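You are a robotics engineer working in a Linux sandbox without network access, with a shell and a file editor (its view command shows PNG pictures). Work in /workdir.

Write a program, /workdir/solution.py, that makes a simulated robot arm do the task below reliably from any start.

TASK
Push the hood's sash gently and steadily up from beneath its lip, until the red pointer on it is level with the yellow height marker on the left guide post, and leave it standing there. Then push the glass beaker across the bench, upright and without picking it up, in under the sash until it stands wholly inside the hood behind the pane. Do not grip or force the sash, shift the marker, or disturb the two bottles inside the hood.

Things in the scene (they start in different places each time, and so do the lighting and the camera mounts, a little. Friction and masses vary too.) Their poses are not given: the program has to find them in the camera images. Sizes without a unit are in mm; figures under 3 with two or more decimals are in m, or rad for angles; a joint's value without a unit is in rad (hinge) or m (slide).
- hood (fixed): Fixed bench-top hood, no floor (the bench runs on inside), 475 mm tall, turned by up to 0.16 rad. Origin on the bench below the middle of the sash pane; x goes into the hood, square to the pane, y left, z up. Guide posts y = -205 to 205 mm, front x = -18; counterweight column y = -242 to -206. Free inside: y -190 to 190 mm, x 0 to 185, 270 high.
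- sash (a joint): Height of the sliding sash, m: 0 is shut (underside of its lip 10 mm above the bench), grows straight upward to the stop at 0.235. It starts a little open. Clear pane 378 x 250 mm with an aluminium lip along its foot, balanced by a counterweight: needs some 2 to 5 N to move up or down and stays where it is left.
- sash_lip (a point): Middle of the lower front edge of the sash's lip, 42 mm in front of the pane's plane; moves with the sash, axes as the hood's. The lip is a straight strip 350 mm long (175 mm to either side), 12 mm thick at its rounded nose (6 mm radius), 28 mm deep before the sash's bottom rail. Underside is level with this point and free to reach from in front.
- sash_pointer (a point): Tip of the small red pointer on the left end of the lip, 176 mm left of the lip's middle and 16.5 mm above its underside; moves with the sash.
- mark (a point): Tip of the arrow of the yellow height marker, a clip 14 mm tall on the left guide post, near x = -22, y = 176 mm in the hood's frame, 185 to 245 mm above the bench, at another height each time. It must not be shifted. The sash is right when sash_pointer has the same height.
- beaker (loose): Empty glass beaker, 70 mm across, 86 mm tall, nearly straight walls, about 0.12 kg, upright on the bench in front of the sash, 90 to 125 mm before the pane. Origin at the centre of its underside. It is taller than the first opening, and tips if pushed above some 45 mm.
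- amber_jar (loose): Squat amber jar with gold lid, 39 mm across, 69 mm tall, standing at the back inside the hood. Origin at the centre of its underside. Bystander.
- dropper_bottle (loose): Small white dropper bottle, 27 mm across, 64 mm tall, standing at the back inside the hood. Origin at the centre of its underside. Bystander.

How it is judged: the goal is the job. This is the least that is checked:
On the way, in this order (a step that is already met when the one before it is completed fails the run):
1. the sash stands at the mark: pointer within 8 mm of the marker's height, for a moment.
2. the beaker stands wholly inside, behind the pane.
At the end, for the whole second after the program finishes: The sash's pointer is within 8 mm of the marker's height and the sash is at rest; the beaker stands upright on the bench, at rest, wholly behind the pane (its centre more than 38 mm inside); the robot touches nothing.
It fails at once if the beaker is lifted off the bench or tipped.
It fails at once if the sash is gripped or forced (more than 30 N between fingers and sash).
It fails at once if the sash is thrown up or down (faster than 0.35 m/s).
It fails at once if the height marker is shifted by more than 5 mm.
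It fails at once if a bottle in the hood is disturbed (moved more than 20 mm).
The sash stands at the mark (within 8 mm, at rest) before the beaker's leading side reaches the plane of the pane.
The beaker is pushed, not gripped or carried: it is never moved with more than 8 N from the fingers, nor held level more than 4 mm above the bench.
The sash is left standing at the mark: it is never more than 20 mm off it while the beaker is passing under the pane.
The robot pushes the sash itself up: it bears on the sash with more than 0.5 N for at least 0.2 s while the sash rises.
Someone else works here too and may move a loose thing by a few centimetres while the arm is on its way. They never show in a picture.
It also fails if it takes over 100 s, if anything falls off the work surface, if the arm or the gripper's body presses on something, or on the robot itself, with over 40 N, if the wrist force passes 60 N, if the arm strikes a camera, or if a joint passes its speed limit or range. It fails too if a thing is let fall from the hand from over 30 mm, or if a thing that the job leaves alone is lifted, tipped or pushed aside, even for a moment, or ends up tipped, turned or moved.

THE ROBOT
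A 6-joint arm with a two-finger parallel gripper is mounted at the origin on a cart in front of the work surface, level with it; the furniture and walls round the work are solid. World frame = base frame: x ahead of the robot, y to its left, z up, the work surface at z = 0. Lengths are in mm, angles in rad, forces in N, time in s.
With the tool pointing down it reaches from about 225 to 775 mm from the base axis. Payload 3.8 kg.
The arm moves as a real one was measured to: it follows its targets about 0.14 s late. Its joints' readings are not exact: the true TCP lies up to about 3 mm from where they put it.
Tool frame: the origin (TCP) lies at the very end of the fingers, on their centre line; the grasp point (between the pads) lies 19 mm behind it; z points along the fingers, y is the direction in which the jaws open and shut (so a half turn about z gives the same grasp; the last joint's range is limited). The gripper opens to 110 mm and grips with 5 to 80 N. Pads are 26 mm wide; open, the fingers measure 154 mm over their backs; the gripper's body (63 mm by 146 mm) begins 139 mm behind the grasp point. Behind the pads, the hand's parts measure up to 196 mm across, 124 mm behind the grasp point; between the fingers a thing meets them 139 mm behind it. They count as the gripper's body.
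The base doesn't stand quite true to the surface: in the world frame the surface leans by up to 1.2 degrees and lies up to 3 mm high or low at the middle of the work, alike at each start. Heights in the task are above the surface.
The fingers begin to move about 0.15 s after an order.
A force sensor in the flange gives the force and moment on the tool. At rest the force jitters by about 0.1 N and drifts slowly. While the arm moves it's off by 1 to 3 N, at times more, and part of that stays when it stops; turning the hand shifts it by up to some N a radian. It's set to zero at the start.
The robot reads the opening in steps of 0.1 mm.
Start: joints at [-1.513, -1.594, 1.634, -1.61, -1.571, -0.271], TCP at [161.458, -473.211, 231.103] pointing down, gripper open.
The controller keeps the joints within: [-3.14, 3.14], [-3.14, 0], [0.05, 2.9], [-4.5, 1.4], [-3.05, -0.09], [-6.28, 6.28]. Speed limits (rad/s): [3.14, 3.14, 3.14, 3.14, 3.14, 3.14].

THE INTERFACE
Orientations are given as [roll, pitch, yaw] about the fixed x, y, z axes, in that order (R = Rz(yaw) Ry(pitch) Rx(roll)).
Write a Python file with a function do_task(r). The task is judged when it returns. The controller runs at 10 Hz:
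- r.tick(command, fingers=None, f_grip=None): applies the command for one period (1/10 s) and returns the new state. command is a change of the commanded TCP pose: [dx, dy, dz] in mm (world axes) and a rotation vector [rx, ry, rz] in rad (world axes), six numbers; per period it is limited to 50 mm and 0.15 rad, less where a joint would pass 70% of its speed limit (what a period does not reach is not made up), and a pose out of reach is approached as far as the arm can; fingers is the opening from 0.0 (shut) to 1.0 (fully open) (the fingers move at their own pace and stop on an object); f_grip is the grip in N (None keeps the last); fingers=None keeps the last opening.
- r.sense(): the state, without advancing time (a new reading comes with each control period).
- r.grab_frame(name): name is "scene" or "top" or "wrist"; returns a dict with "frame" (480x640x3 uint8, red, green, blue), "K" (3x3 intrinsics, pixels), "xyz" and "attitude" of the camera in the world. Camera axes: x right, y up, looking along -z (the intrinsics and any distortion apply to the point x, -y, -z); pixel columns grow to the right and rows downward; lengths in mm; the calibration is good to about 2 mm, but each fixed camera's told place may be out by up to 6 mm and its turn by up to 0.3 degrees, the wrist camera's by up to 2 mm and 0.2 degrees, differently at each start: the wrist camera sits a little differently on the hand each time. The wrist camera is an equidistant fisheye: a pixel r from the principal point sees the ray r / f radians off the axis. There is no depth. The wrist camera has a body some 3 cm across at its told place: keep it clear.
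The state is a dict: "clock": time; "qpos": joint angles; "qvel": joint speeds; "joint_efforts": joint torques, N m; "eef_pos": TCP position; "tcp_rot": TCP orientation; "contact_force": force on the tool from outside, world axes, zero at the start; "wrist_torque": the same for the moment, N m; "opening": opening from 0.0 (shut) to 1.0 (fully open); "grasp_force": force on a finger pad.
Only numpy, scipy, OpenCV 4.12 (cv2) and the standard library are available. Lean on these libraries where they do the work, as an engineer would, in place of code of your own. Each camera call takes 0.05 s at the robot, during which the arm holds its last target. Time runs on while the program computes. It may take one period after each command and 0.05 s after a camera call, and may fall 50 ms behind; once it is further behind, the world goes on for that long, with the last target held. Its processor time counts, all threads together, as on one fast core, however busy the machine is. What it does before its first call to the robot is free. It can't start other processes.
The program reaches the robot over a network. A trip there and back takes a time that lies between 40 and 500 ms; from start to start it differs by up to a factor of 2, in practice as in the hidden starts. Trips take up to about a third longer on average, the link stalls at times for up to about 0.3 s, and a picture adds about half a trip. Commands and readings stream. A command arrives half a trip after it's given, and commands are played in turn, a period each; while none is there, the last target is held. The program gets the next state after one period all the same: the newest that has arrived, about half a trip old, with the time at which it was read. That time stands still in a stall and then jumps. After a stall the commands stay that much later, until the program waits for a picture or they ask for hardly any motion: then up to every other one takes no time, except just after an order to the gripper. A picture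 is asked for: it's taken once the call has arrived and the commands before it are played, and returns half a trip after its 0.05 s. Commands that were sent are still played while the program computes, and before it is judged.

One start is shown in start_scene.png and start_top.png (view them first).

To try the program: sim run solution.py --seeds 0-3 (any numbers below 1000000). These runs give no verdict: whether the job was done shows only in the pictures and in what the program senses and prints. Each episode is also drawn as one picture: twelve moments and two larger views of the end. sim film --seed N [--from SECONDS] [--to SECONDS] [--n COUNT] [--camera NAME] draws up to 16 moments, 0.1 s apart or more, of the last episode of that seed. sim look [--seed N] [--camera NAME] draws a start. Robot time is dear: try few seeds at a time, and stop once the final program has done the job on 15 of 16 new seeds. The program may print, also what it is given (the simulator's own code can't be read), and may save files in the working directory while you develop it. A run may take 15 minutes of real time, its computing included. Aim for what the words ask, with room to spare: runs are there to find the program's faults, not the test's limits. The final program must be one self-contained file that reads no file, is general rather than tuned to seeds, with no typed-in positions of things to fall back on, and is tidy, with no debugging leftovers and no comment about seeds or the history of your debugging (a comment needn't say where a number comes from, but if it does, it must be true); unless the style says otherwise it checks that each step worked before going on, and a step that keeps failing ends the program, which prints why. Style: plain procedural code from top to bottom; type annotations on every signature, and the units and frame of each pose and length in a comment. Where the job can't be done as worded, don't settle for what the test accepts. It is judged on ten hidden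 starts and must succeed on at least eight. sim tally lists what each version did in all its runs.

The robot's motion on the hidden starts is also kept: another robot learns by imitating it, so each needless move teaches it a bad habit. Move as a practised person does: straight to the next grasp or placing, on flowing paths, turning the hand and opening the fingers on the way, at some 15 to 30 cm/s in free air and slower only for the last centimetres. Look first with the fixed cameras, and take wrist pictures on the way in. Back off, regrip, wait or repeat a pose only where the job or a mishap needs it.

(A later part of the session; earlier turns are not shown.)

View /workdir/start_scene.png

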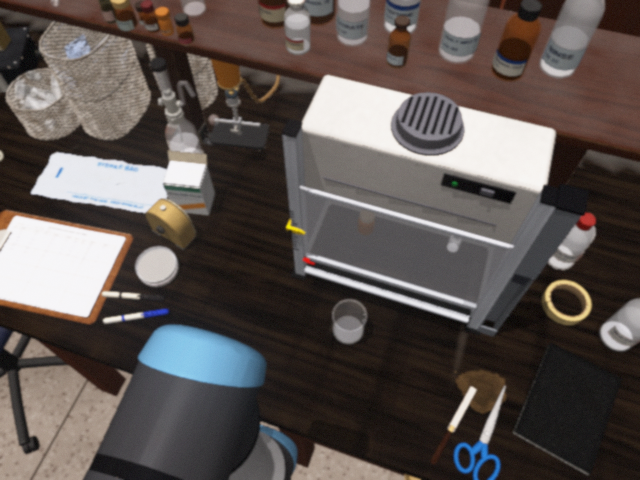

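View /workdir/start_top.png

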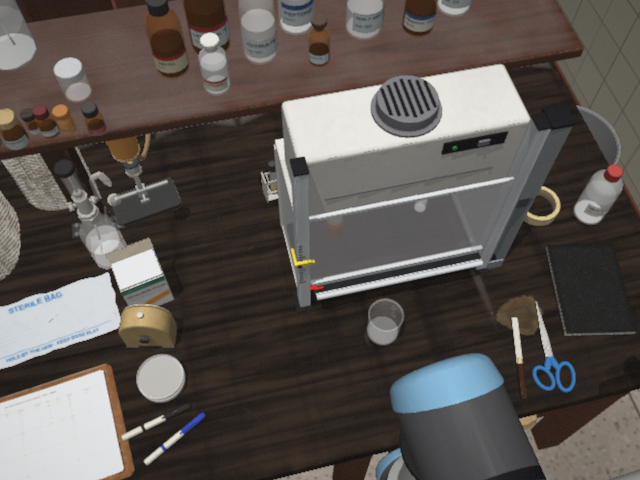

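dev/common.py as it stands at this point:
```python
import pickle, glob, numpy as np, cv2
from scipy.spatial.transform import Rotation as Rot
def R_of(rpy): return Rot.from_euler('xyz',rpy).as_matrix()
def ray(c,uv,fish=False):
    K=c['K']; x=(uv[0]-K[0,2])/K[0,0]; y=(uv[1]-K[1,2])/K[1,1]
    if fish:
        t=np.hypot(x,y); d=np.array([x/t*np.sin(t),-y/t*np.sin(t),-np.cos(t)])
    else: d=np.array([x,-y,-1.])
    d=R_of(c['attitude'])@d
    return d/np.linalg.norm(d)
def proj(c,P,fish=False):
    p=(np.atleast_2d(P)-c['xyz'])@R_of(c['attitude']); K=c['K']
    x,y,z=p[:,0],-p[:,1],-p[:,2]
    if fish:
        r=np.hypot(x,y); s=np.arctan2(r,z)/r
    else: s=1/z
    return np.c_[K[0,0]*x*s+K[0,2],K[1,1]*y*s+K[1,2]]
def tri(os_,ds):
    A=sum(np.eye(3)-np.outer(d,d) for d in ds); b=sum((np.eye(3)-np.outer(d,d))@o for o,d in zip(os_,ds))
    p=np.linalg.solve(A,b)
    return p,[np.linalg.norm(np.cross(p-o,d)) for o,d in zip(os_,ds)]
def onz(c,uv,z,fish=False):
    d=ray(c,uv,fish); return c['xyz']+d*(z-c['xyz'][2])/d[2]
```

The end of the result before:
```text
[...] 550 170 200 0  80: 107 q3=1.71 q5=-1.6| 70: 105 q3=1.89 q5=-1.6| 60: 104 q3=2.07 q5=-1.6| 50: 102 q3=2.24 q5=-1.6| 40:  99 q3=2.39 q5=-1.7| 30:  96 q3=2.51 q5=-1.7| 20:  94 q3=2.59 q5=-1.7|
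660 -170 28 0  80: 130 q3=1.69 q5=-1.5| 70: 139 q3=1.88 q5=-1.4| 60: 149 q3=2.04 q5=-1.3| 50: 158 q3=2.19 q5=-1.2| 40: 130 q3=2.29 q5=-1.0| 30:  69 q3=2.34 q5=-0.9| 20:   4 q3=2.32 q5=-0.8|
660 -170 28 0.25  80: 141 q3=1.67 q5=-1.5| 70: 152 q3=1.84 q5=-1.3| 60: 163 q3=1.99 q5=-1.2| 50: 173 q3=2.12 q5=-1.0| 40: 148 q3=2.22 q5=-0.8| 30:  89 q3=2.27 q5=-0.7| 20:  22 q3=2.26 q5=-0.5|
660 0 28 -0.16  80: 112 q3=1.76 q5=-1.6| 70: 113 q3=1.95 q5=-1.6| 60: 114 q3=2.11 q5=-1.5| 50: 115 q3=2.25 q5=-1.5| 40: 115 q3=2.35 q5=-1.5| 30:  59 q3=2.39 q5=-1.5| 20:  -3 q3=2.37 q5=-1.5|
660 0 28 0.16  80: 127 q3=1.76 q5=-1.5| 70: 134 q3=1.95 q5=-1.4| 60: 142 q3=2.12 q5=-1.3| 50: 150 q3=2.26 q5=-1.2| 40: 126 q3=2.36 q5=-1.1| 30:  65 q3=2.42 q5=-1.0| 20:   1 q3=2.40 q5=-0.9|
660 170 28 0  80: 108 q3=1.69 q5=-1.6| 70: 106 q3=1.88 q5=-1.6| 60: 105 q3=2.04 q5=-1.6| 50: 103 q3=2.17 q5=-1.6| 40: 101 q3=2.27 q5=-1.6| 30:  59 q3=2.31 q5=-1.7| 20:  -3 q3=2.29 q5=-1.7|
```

```bash
cd /workdir/dev; cat > survey.py <<'E'
import pickle, time, sys
sys.path.insert(0,'/workdir/dev')
from common import *
def blobs(im,kind):
    h=cv2.cvtColor(im,cv2.COLOR_RGB2HSV); H,S,V=[h[...,i].astype(int) for i in range(3)]
    m={'r':((H<6)|(H>172))&(S>140)&(V>60),'y':(H>19)&(H<35)&(S>160)&(V>90),'g':(H>50)&(H<80)&(S>110)&(V>50)}[kind]
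    n,l,st,c=cv2.connectedComponentsWithStats(m.astype(np.uint8))
    return [(c[i],st[i,4]) for i in range(1,n) if st[i,4]>=4]
def hand(yaw,pitch): return Rot.from_euler('ZY',[yaw,np.pi/2+pitch])
def do_task(r):
    g={n:r.grab_frame(n) for n in ('scene','top')}; g['w']=[]; g['log']=[]
    P={}
    for k,(z0,z1) in (('y',(170,270)),('g',(400,460))):
        for a,na in blobs(g['scene']['frame'],k):
            for b,nb in blobs(g['top']['frame'],k):
                p,e=tri([g['scene']['xyz'],g['top']['xyz']],[ray(g['scene'],a),ray(g['top'],b)])
                if e[0]<10 and 500<p[0]<700 and abs(p[1])<400 and z0<p[2]<z1: P[k]=p
    d=P['g']-P['y']; yaw=np.arctan2(d[0],-d[1])-0.08
    Rh=Rot.from_euler('z',yaw); o=P['y']-Rh.apply([-18,197,0]); o[2]=0
    print(o,yaw); g['hood']=(o,yaw)
    s=r.sense(); cur=np.r_[s['eef_pos'],s['tcp_rot'][2]-np.pi,np.pi/2]
    def go(t,T):
        nonlocal cur
        a=cur.copy(); n=int(T*10)
        for i in range(1,n+1):
            u=i/n; u=u*u*(3-2*u); c=a+(t-a)*u
            s=r.tick(np.r_[c[:3]-cur[:3],(hand(*c[3:])*hand(*cur[3:]).inv()).as_rotvec()],fingers=fing); cur=c
            g['log'].append((cur,s))
    def H(x,y,z,dy,p): return np.r_[o+Rh.apply([x,y,z]),yaw+dy,np.radians(p)]
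    fing=0.
    go(np.array([400,-280,220,-.3,1.2]),1.5)
    for t,T,fing in ((H(-120,-120,135,.2,48),1.5,0),(H(-120,90,135,0,48),1.5,0),(H(-75,90,190,0,35),1.2,0),(H(-75,-120,170,.25,35),1.5,0),(H(-75,0,290,0,35),1.5,0),(H(-190,0,125,0,68),2,.36)):
        go(t,T)
        g['w'].append((r.grab_frame('wrist'),r.sense()))
        for i in range(5): s=r.tick(np.zeros(6))
        g['w'].append((r.grab_frame('wrist'),r.sense()))
        print(s['clock'],(s['eef_pos']-t[:3]).round(2),s['qpos'].round(2),s['contact_force'].round(1))
    pickle.dump(g,open('/workdir/data/w_%.0f.pkl'%(10*g['scene']['xyz'][0]),'wb'))
E
cd ..; sim run dev/survey.py --seeds 0-1; ls data pics
```

```text
seed 0: ran (18.35 s)
  peaks (forces smoothed over 0.04 s; joint_speed as a share of its limit): {'wrist_N': 1.06, 'joint_speed': 0.33}
  printed:
    [612.64552723 -52.00380448   0.        ] -0.12563283984727072
    4.1583 [-0.   -0.01  0.  ] [-1.06 -1.94  2.49 -2.49 -0.92 -1.01] [-7.1 -4.7 -5. ]
    6.6333 [ 0.01 -0.    0.01] [-0.2  -1.86  2.55 -2.99 -1.52 -0.05] [-5.7 -3.2 -5.1]
    8.8167 [0.01 0.   0.01] [-0.2  -1.77  2.55 -3.31 -1.51 -0.04] [-5.4 -3.5 -5.6]
    11.2917 [0.   0.01 0.  ] [-1.11 -1.83  2.52 -2.7  -0.69 -1.03] [-5.9 -3.8 -6. ]
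    13.775 [ 0.    0.01 -0.  ] [-0.57 -2.08  2.41 -2.81 -1.21 -0.27] [-5.7 -3.8 -6. ]
    16.75 [ 0.01 -0.    0.01] [-0.51 -2.05  2.4  -2.28 -1.43 -0.36] [-7.9 -2.8 -2.6]
seed 1: ran (17.76 s)
  peaks (forces smoothed over 0.04 s; joint_speed as a share of its limit): {'wrist_N': 1.06, 'joint_speed': 0.32}
  printed:
    [612.27528    108.36781913   0.        ] 0.13971677903847046
    4.0417 [-0.   -0.01 -0.  ] [-0.78 -1.91  2.48 -2.52 -0.92 -0.99] [-2.7  7.3  1.6]
    6.4333 [-0.   -0.01 -0.01] [ 0.06 -1.84  2.53 -3.   -1.52 -0.06] [-2.7  6.8  2.5]
    8.5333 [-0.   -0.01 -0.01] [ 0.06 -1.76  2.54 -3.31 -1.5  -0.05] [-3.6  6.3  3. ]
    10.925 [-0.  0. -0.] [-0.83 -1.79  2.5  -2.73 -0.69 -1.01] [-3.5  6.8  2.6]
    13.3167 [-0.  0. -0.] [-0.3  -2.06  2.4  -2.83 -1.21 -0.26] [-3.3  6.2  2.4]
    16.2167 [ 0. -0. -0.] [-0.24 -2.03  2.39 -2.29 -1.43 -0.36] [-0.8  6.9  1.7]
seed 0 drawn, picture: /workdir/pics/film_14_0.png
seed 1 drawn, picture: /workdir/pics/film_14_1.png
2 run
data:
s00.pkl
s01.pkl
s02.pkl
s03.pkl
s04.pkl
s05.pkl
s06.pkl
s07.pkl
s08.pkl
s09.pkl
s10.pkl
s11.pkl
w_819.pkl
w_981.pkl

pics:
film_14_0.png
film_14_1.png
look_1.png
look_2.png
look_3.png
look_4.png
m_scene.png
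m_top.png
z.png
z_scene.png
z_top.png
```

```bash
cd /workdir/dev; python3 - <<'E'
from common import *
for k in ('819','981'):
    g=pickle.load(open(f'/workdir/data/w_{k}.pkl','rb'))
    ims=[w['frame'][...,::-1] for w,s in g['w'][1::2]]
    cv2.imwrite(f'/workdir/pics/w{k}.png',np.vstack([np.hstack(ims[:3]),np.hstack(ims[3:])]))
    for (a,sa),(b,sb) in zip(g['w'][::2],g['w'][1::2]): print((a['xyz']-b['xyz']).round(2),(sa['eef_pos']-sb['eef_pos']).round(2),sa['clock'],sb['clock'])
E
```

View /workdir/pics/film_14_0.png

View /workdir/pics/w819.png

View /workdir/pics/w981.png

```text
[-0.08 -2.62  3.45] [-0.63 -0.93  0.5 ] 3.6583 4.4
[-0.72 -6.88 -0.06] [-0.22 -1.55 -0.07] 6.1333 6.875
[-0.11  0.01 -1.1 ] [-0.51  0.05 -0.63] 8.3167 9.0583
[0.85 7.28 0.57] [0.22 1.54 0.11] 10.7917 11.5333
[-0.49 -4.57 -3.6 ] [-0.05 -0.7  -0.78] 13.275 14.0083
[-0.28  0.03  2.64] [ 0.51 -0.05  0.68] 16.25 16.9917
[-1.57 -5.28  3.47] [-1.05 -2.33  0.61] 3.5417 4.2417
[ 1.1  -6.82 -0.06] [ 0.27 -1.98 -0.07] 5.9333 6.6333
[-0.11 -0.03 -1.1 ] [-0.63 -0.11 -0.78] 8.0333 8.725
[-1.09  7.25  0.56] [-0.22  1.75  0.11] 10.425 11.125
[ 0.73 -4.54 -3.59] [ 0.2  -1.03 -1.13] 12.8167 13.5167
[-0.28 -0.05  2.64] [0.63 0.1  0.86] 15.7167 16.4083
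```

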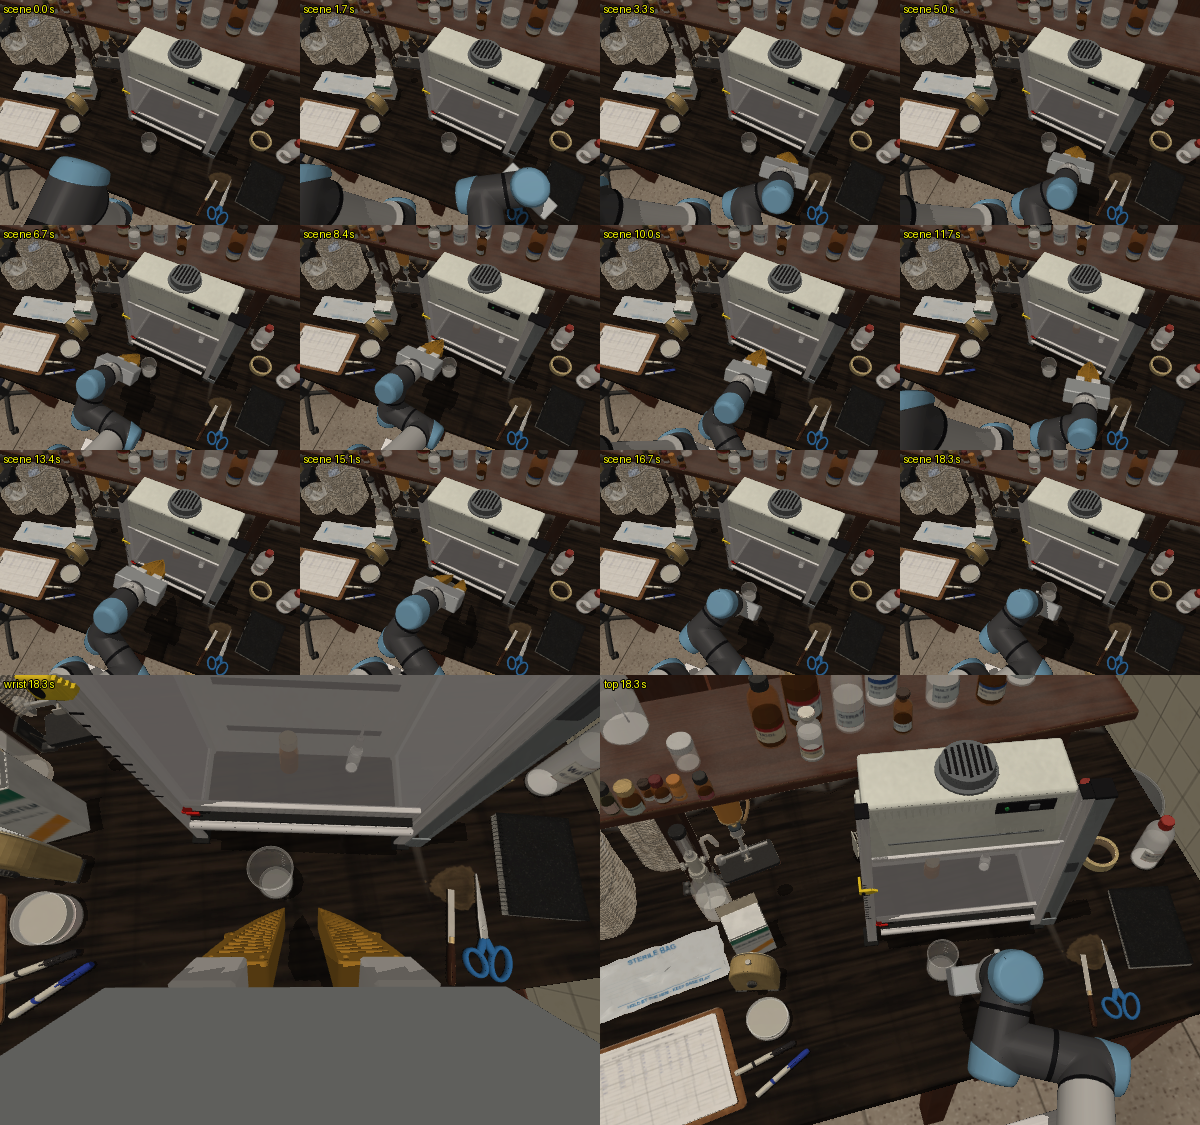

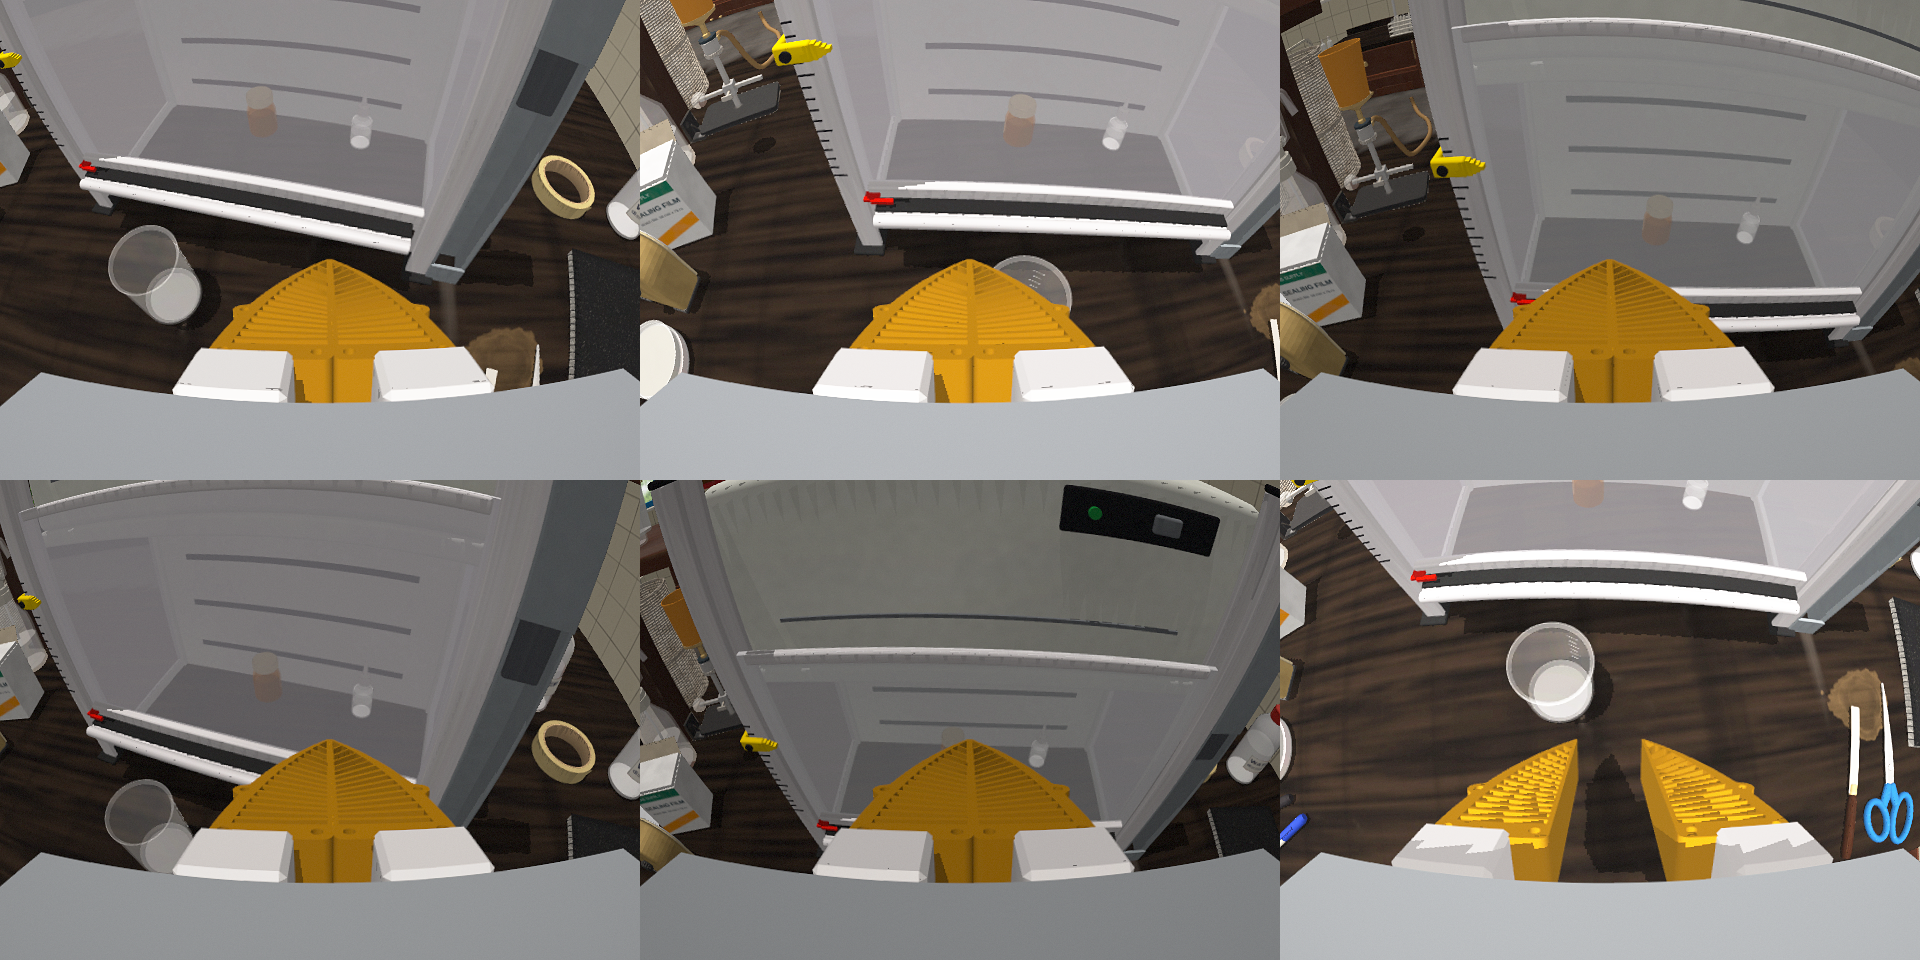

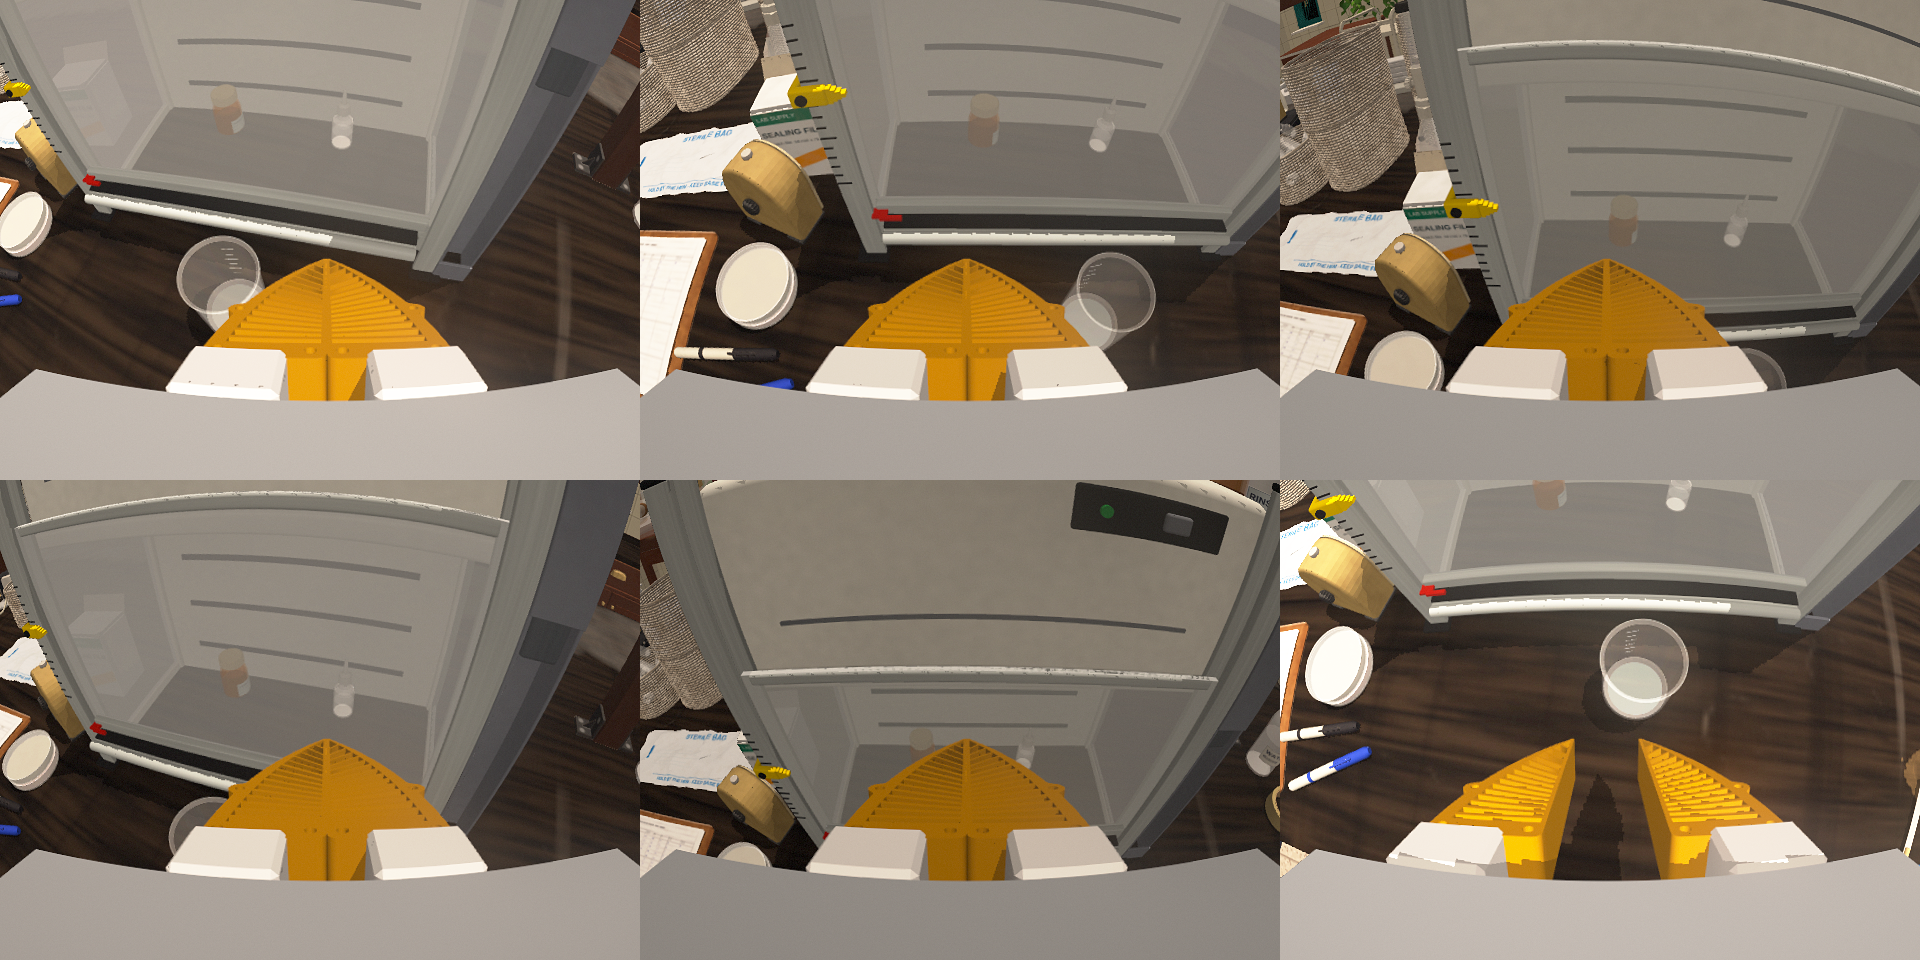

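```bash
cd /workdir/dev; python3 - <<'E'
from common import *
g=pickle.load(open(f'/workdir/data/w_819.pkl','rb')); h=pickle.load(open(f'/workdir/data/w_981.pkl','rb'))
def c(g,i,x,y): return cv2.resize(g['w'][2*i+1][0]['frame'][y-40:y+40,x-40:x+40,::-1],None,fx=6,fy=6,interpolation=cv2.INTER_NEAREST)
cv2.imwrite('/workdir/pics/z.png',np.vstack([np.hstack([c(g,1,245,215),c(g,0,95,180),c(g,0,410,240),c(g,1,580,225)]),np.hstack([c(g,1,160,50),c(g,2,175,165),c(g,3,40,122),c(h,2,190,208)]),np.hstack([c(h,1,245,225),c(h,0,95,190),c(h,0,410,250),c(h,1,580,235)])]))
E
```

View /workdir/pics/z.png

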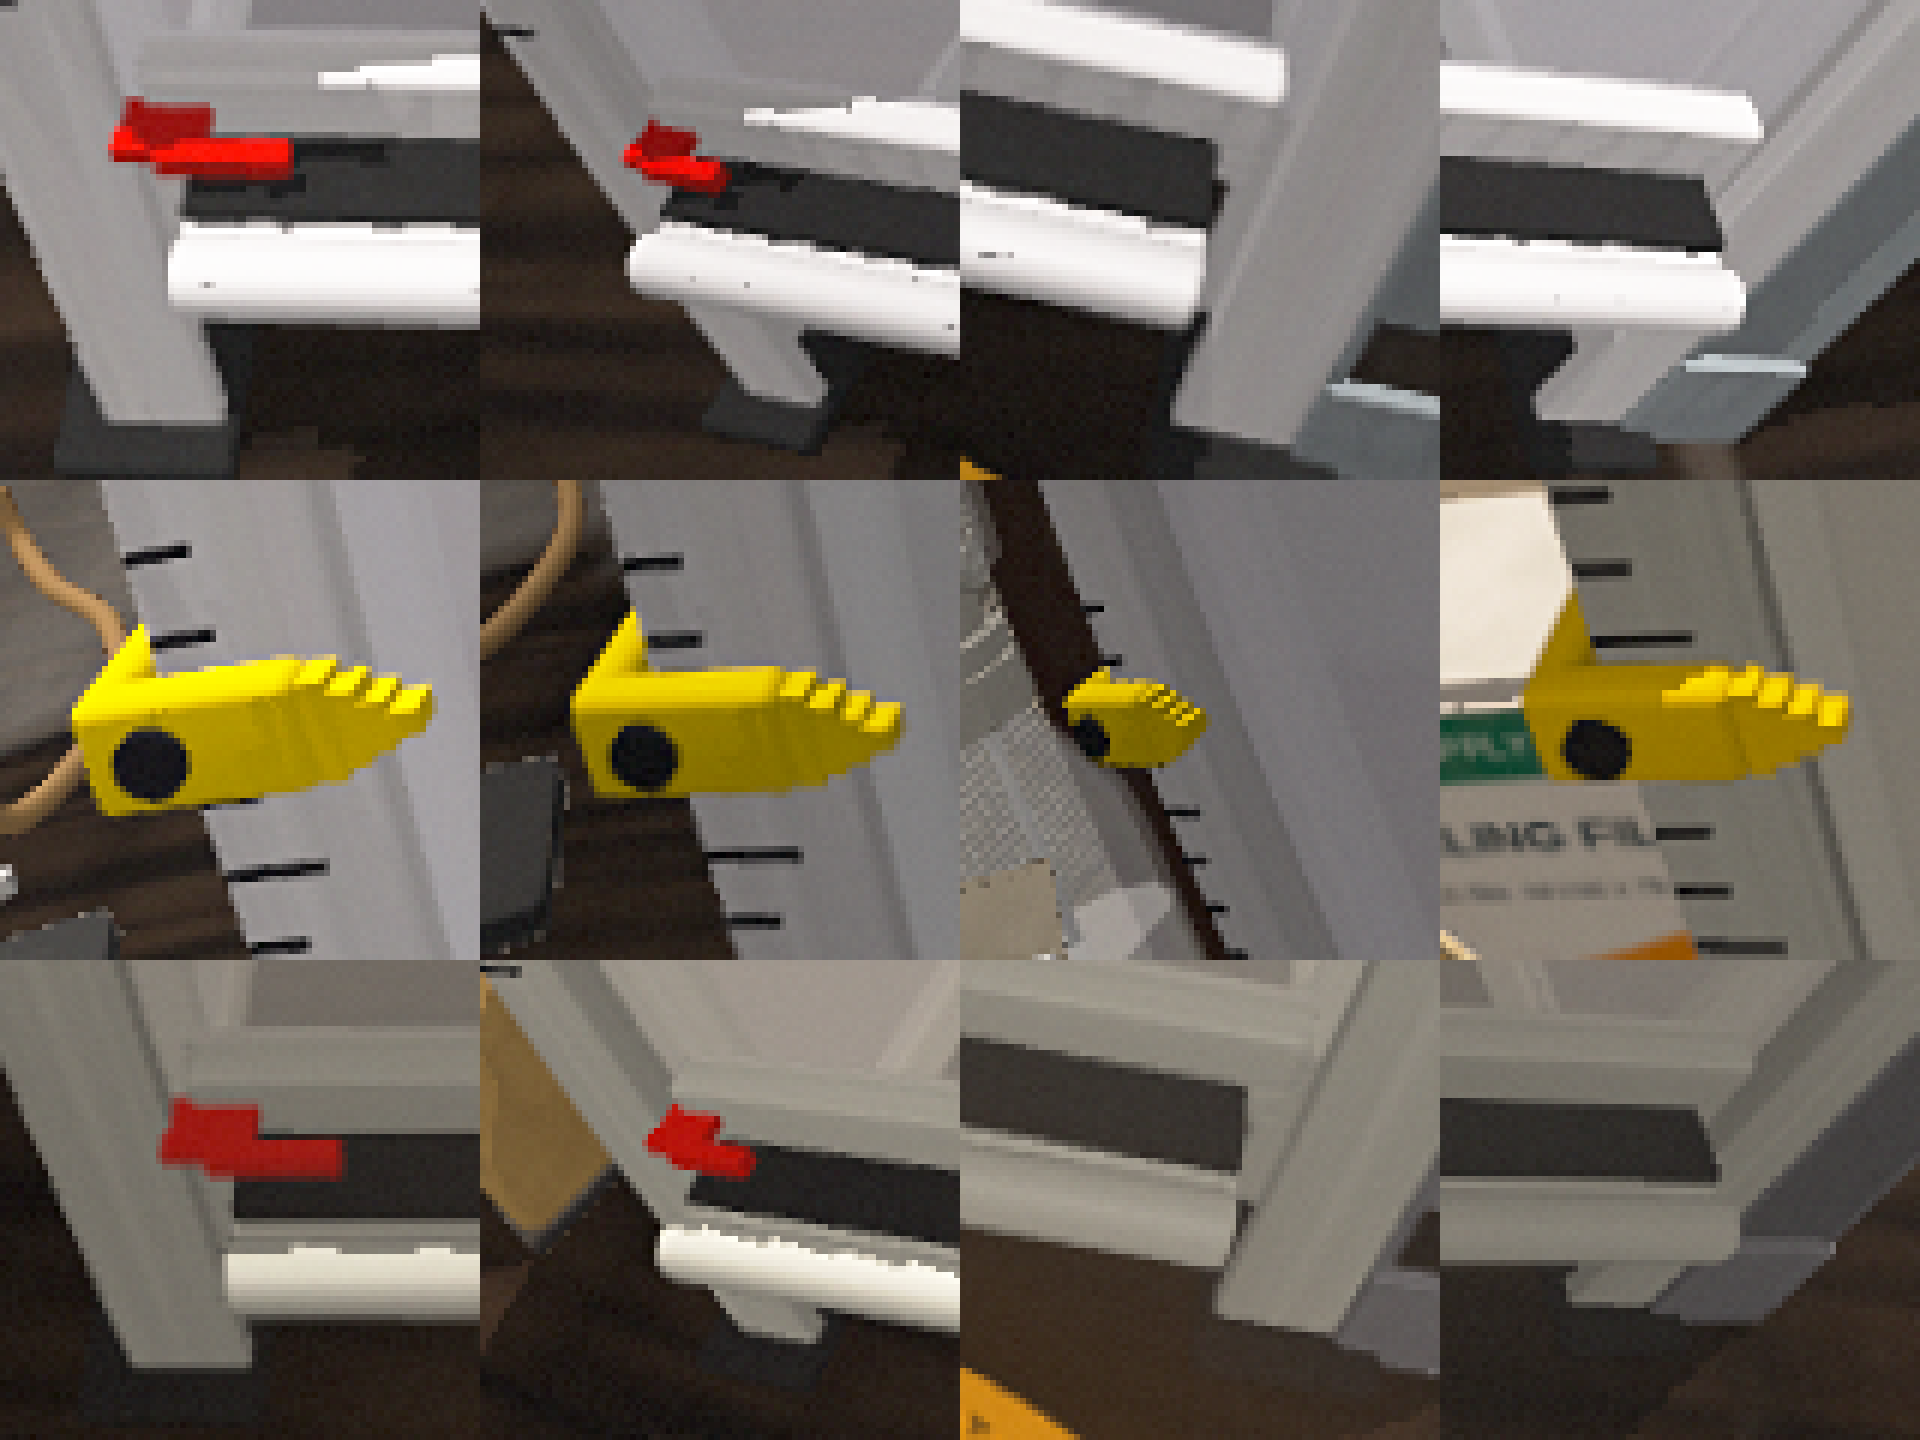

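```bash
cd /workdir/dev; cat > b.py <<'E'
from common import *
g=pickle.load(open(f'/workdir/data/w_819.pkl','rb'))
W=[w for w,s in g['w'][1::2]]
pts={'LF':{1:(234.5,210.5),0:(84.5,175.3)},'RF':{0:(410.7,238.2),1:(587,226.3)},'RB':{0:(412.2,223.3),1:(583.7,214.5)},
'LPo':{1:(222,244.5),0:(95.3,205.8)},'LPi':{1:(242,245.3),0:(111.5,207.5)},'RPi':{0:(405,270.3),1:(555.7,254.2)},
'mark':{1:(191.7,47),2:(204.8,163.7),3:(40.5,121.2)},'ptr':{1:(222.8,199.2),0:(78.7,165.7)},'bar':{1:(253.2,201.2),0:(95,169)},
'slotL':{0:(182,40.5),1:(285,45.5),2:(289,149),3:(195,121.5)},'slotR':{0:(410,62),1:(521,68.5),2:(511,162),3:(410,152)},
'slot3L':{0:(192,81),1:(288,91),2:(291,191),3:(203,162)},'topL':{2:(172,27),3:(20,35),4:(97,175)},'topR':{3:(500,19),4:(577,189)},
'amber':{0:(262,128),1:(378,137),2:(376,237),3:(267,213)},'drop':{0:(360,141),1:(471,143),2:(465,236),3:(361,231)},'bk':{0:(175,295),5:(282,212)}}
P={k:tri([W[i]['xyz'] for i in v],[ray(W[i],uv,True) for i,uv in v.items()]) for k,v in pts.items()}
ey=P['LF'][0]-P['RF'][0]; print(ey); ey/=np.linalg.norm(ey); ex=np.cross(ey,[0,0,1]); ex/=np.linalg.norm(ex); R=np.c_[ex,ey,np.cross(ex,ey)]
o=(P['LPi'][0]+P['RPi'][0])/2+18*ex; o[2]=0
print(o,np.arctan2(ex[1],ex[0]))
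for k,(p,e) in P.items(): print(k,((p-o)@R).round(1),np.round(e,1))
# orthographic maps on hood planes
def onx(c,uv,x,f=True):
    d=ray(c,uv,f)@R; p=(c['xyz']-o)@R; return p+d*(x-p[0])/d[0]
for x in (4,8,12): print([onx(W[4],uv,x).round(1) for uv in ((455,33),(141,141),(537,153))])
for n in('scene','top'):
    h=cv2.cvtColor(g[n]['frame'],cv2.COLOR_RGB2HSV).astype(int); m=(h[...,0]>50)&(h[...,0]<80)&(h[...,1]>110)&(h[...,2]>50); m[:,:300]=0
    v,u=np.nonzero(m); print([onx(g[n],(u.mean(),v.mean()),x,False).round(1) for x in(4,8,12)])
# moving vs settled pictures
for a,b in zip(g['w'][::2],g['w'][1::2]):
    out=[]
    for w,s in (a,b):
        h=cv2.cvtColor(w['frame'],cv2.COLOR_RGB2HSV).astype(int); m=((h[...,0]<6)|(h[...,0]>172))&(h[...,1]>170)&(h[...,2]>60)
        q=proj(w,P['ptr'][0],True)[0]; v,u=np.nonzero(m); k=np.hypot(u-q[0],v-q[1])<40
        out.append((np.array([u[k].mean(),v[k].mean()])-q).round(2))
    print(out)
E
python3 b.py
```

```text
[ 53.80165255 344.22105684   4.27112669]
[602.1016912  -54.03048684   0.        ] -0.15504527022127151
LF [-28.2 174.4  81.4] [1. 1.]
RF [ -28.2 -174.    81.4] [1.1 1.1]
RB [ -14.6 -173.4   83.5] [0.8 0.8]
LPo [-25.  202.5  12.6] [2.1 2.1]
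LPi [-18.3 183.5   2.7] [1. 1.]
RPi [ -17.7 -183.4    3.3] [1.2 1.2]
mark [-18.4 175.3 237.9] [0.3 1.  1.2]
ptr [-21.5 184.8  88.6] [1.1 1.1]
bar [-22.3 157.3  87.9] [0.8 0.8]
slotL [190.3 149.1 117.2] [1.4 1.8 1.3 1.3]
slotR [ 188.5 -149.   118.4] [1.4 1.2 1.7 1. ]
slot3L [189.3 149.5  47.9] [1.8 1.6 2.  1.9]
topL [ -2.4 187.  324.3] [2.7 2.9 0.4]
topR [  -5.  -186.3  325.9] [2. 2.]
amber [149.8  29.7   5.3] [1.2 2.  0.5 0.9]
drop [ 157.9 -104.     2.2] [1.  1.  2.3 2.2]
bk [-104.3   44.6   -0.6] [0.9 0.9]
[array([  4. , -63.8, 424.4]), array([  4. , 140.7, 348.3]), array([   4. , -143.4,  349.1])]
[array([  8. , -65. , 423.5]), array([  8. , 143.3, 346. ]), array([   8. , -146.2,  346.8])]
[array([ 12. , -66.3, 422.6]), array([ 12. , 145.9, 343.6]), array([  12. , -149. ,  344.5])]
[array([  4. , -68.3, 436.2]), array([  8. , -67.2, 430.9]), array([ 12. , -66.2, 425.5])]
[array([  4. , -59.9, 442.4]), array([  8. , -61.5, 437.1]), array([ 12. , -63.2, 431.8])]
[array([8.3 , 1.66]), array([8.45, 1.66])]
[array([14.35, -1.3 ]), array([14.67, -1.44])]
[array([13.37, -1.31]), array([11.43, -2.04])]
[array([8.51, 2.81]), array([8.48, 2.85])]
[array([11.29,  0.22]), array([11.13,  0.19])]
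[array([11.81, -1.79]), array([11.78, -2.04])]
```

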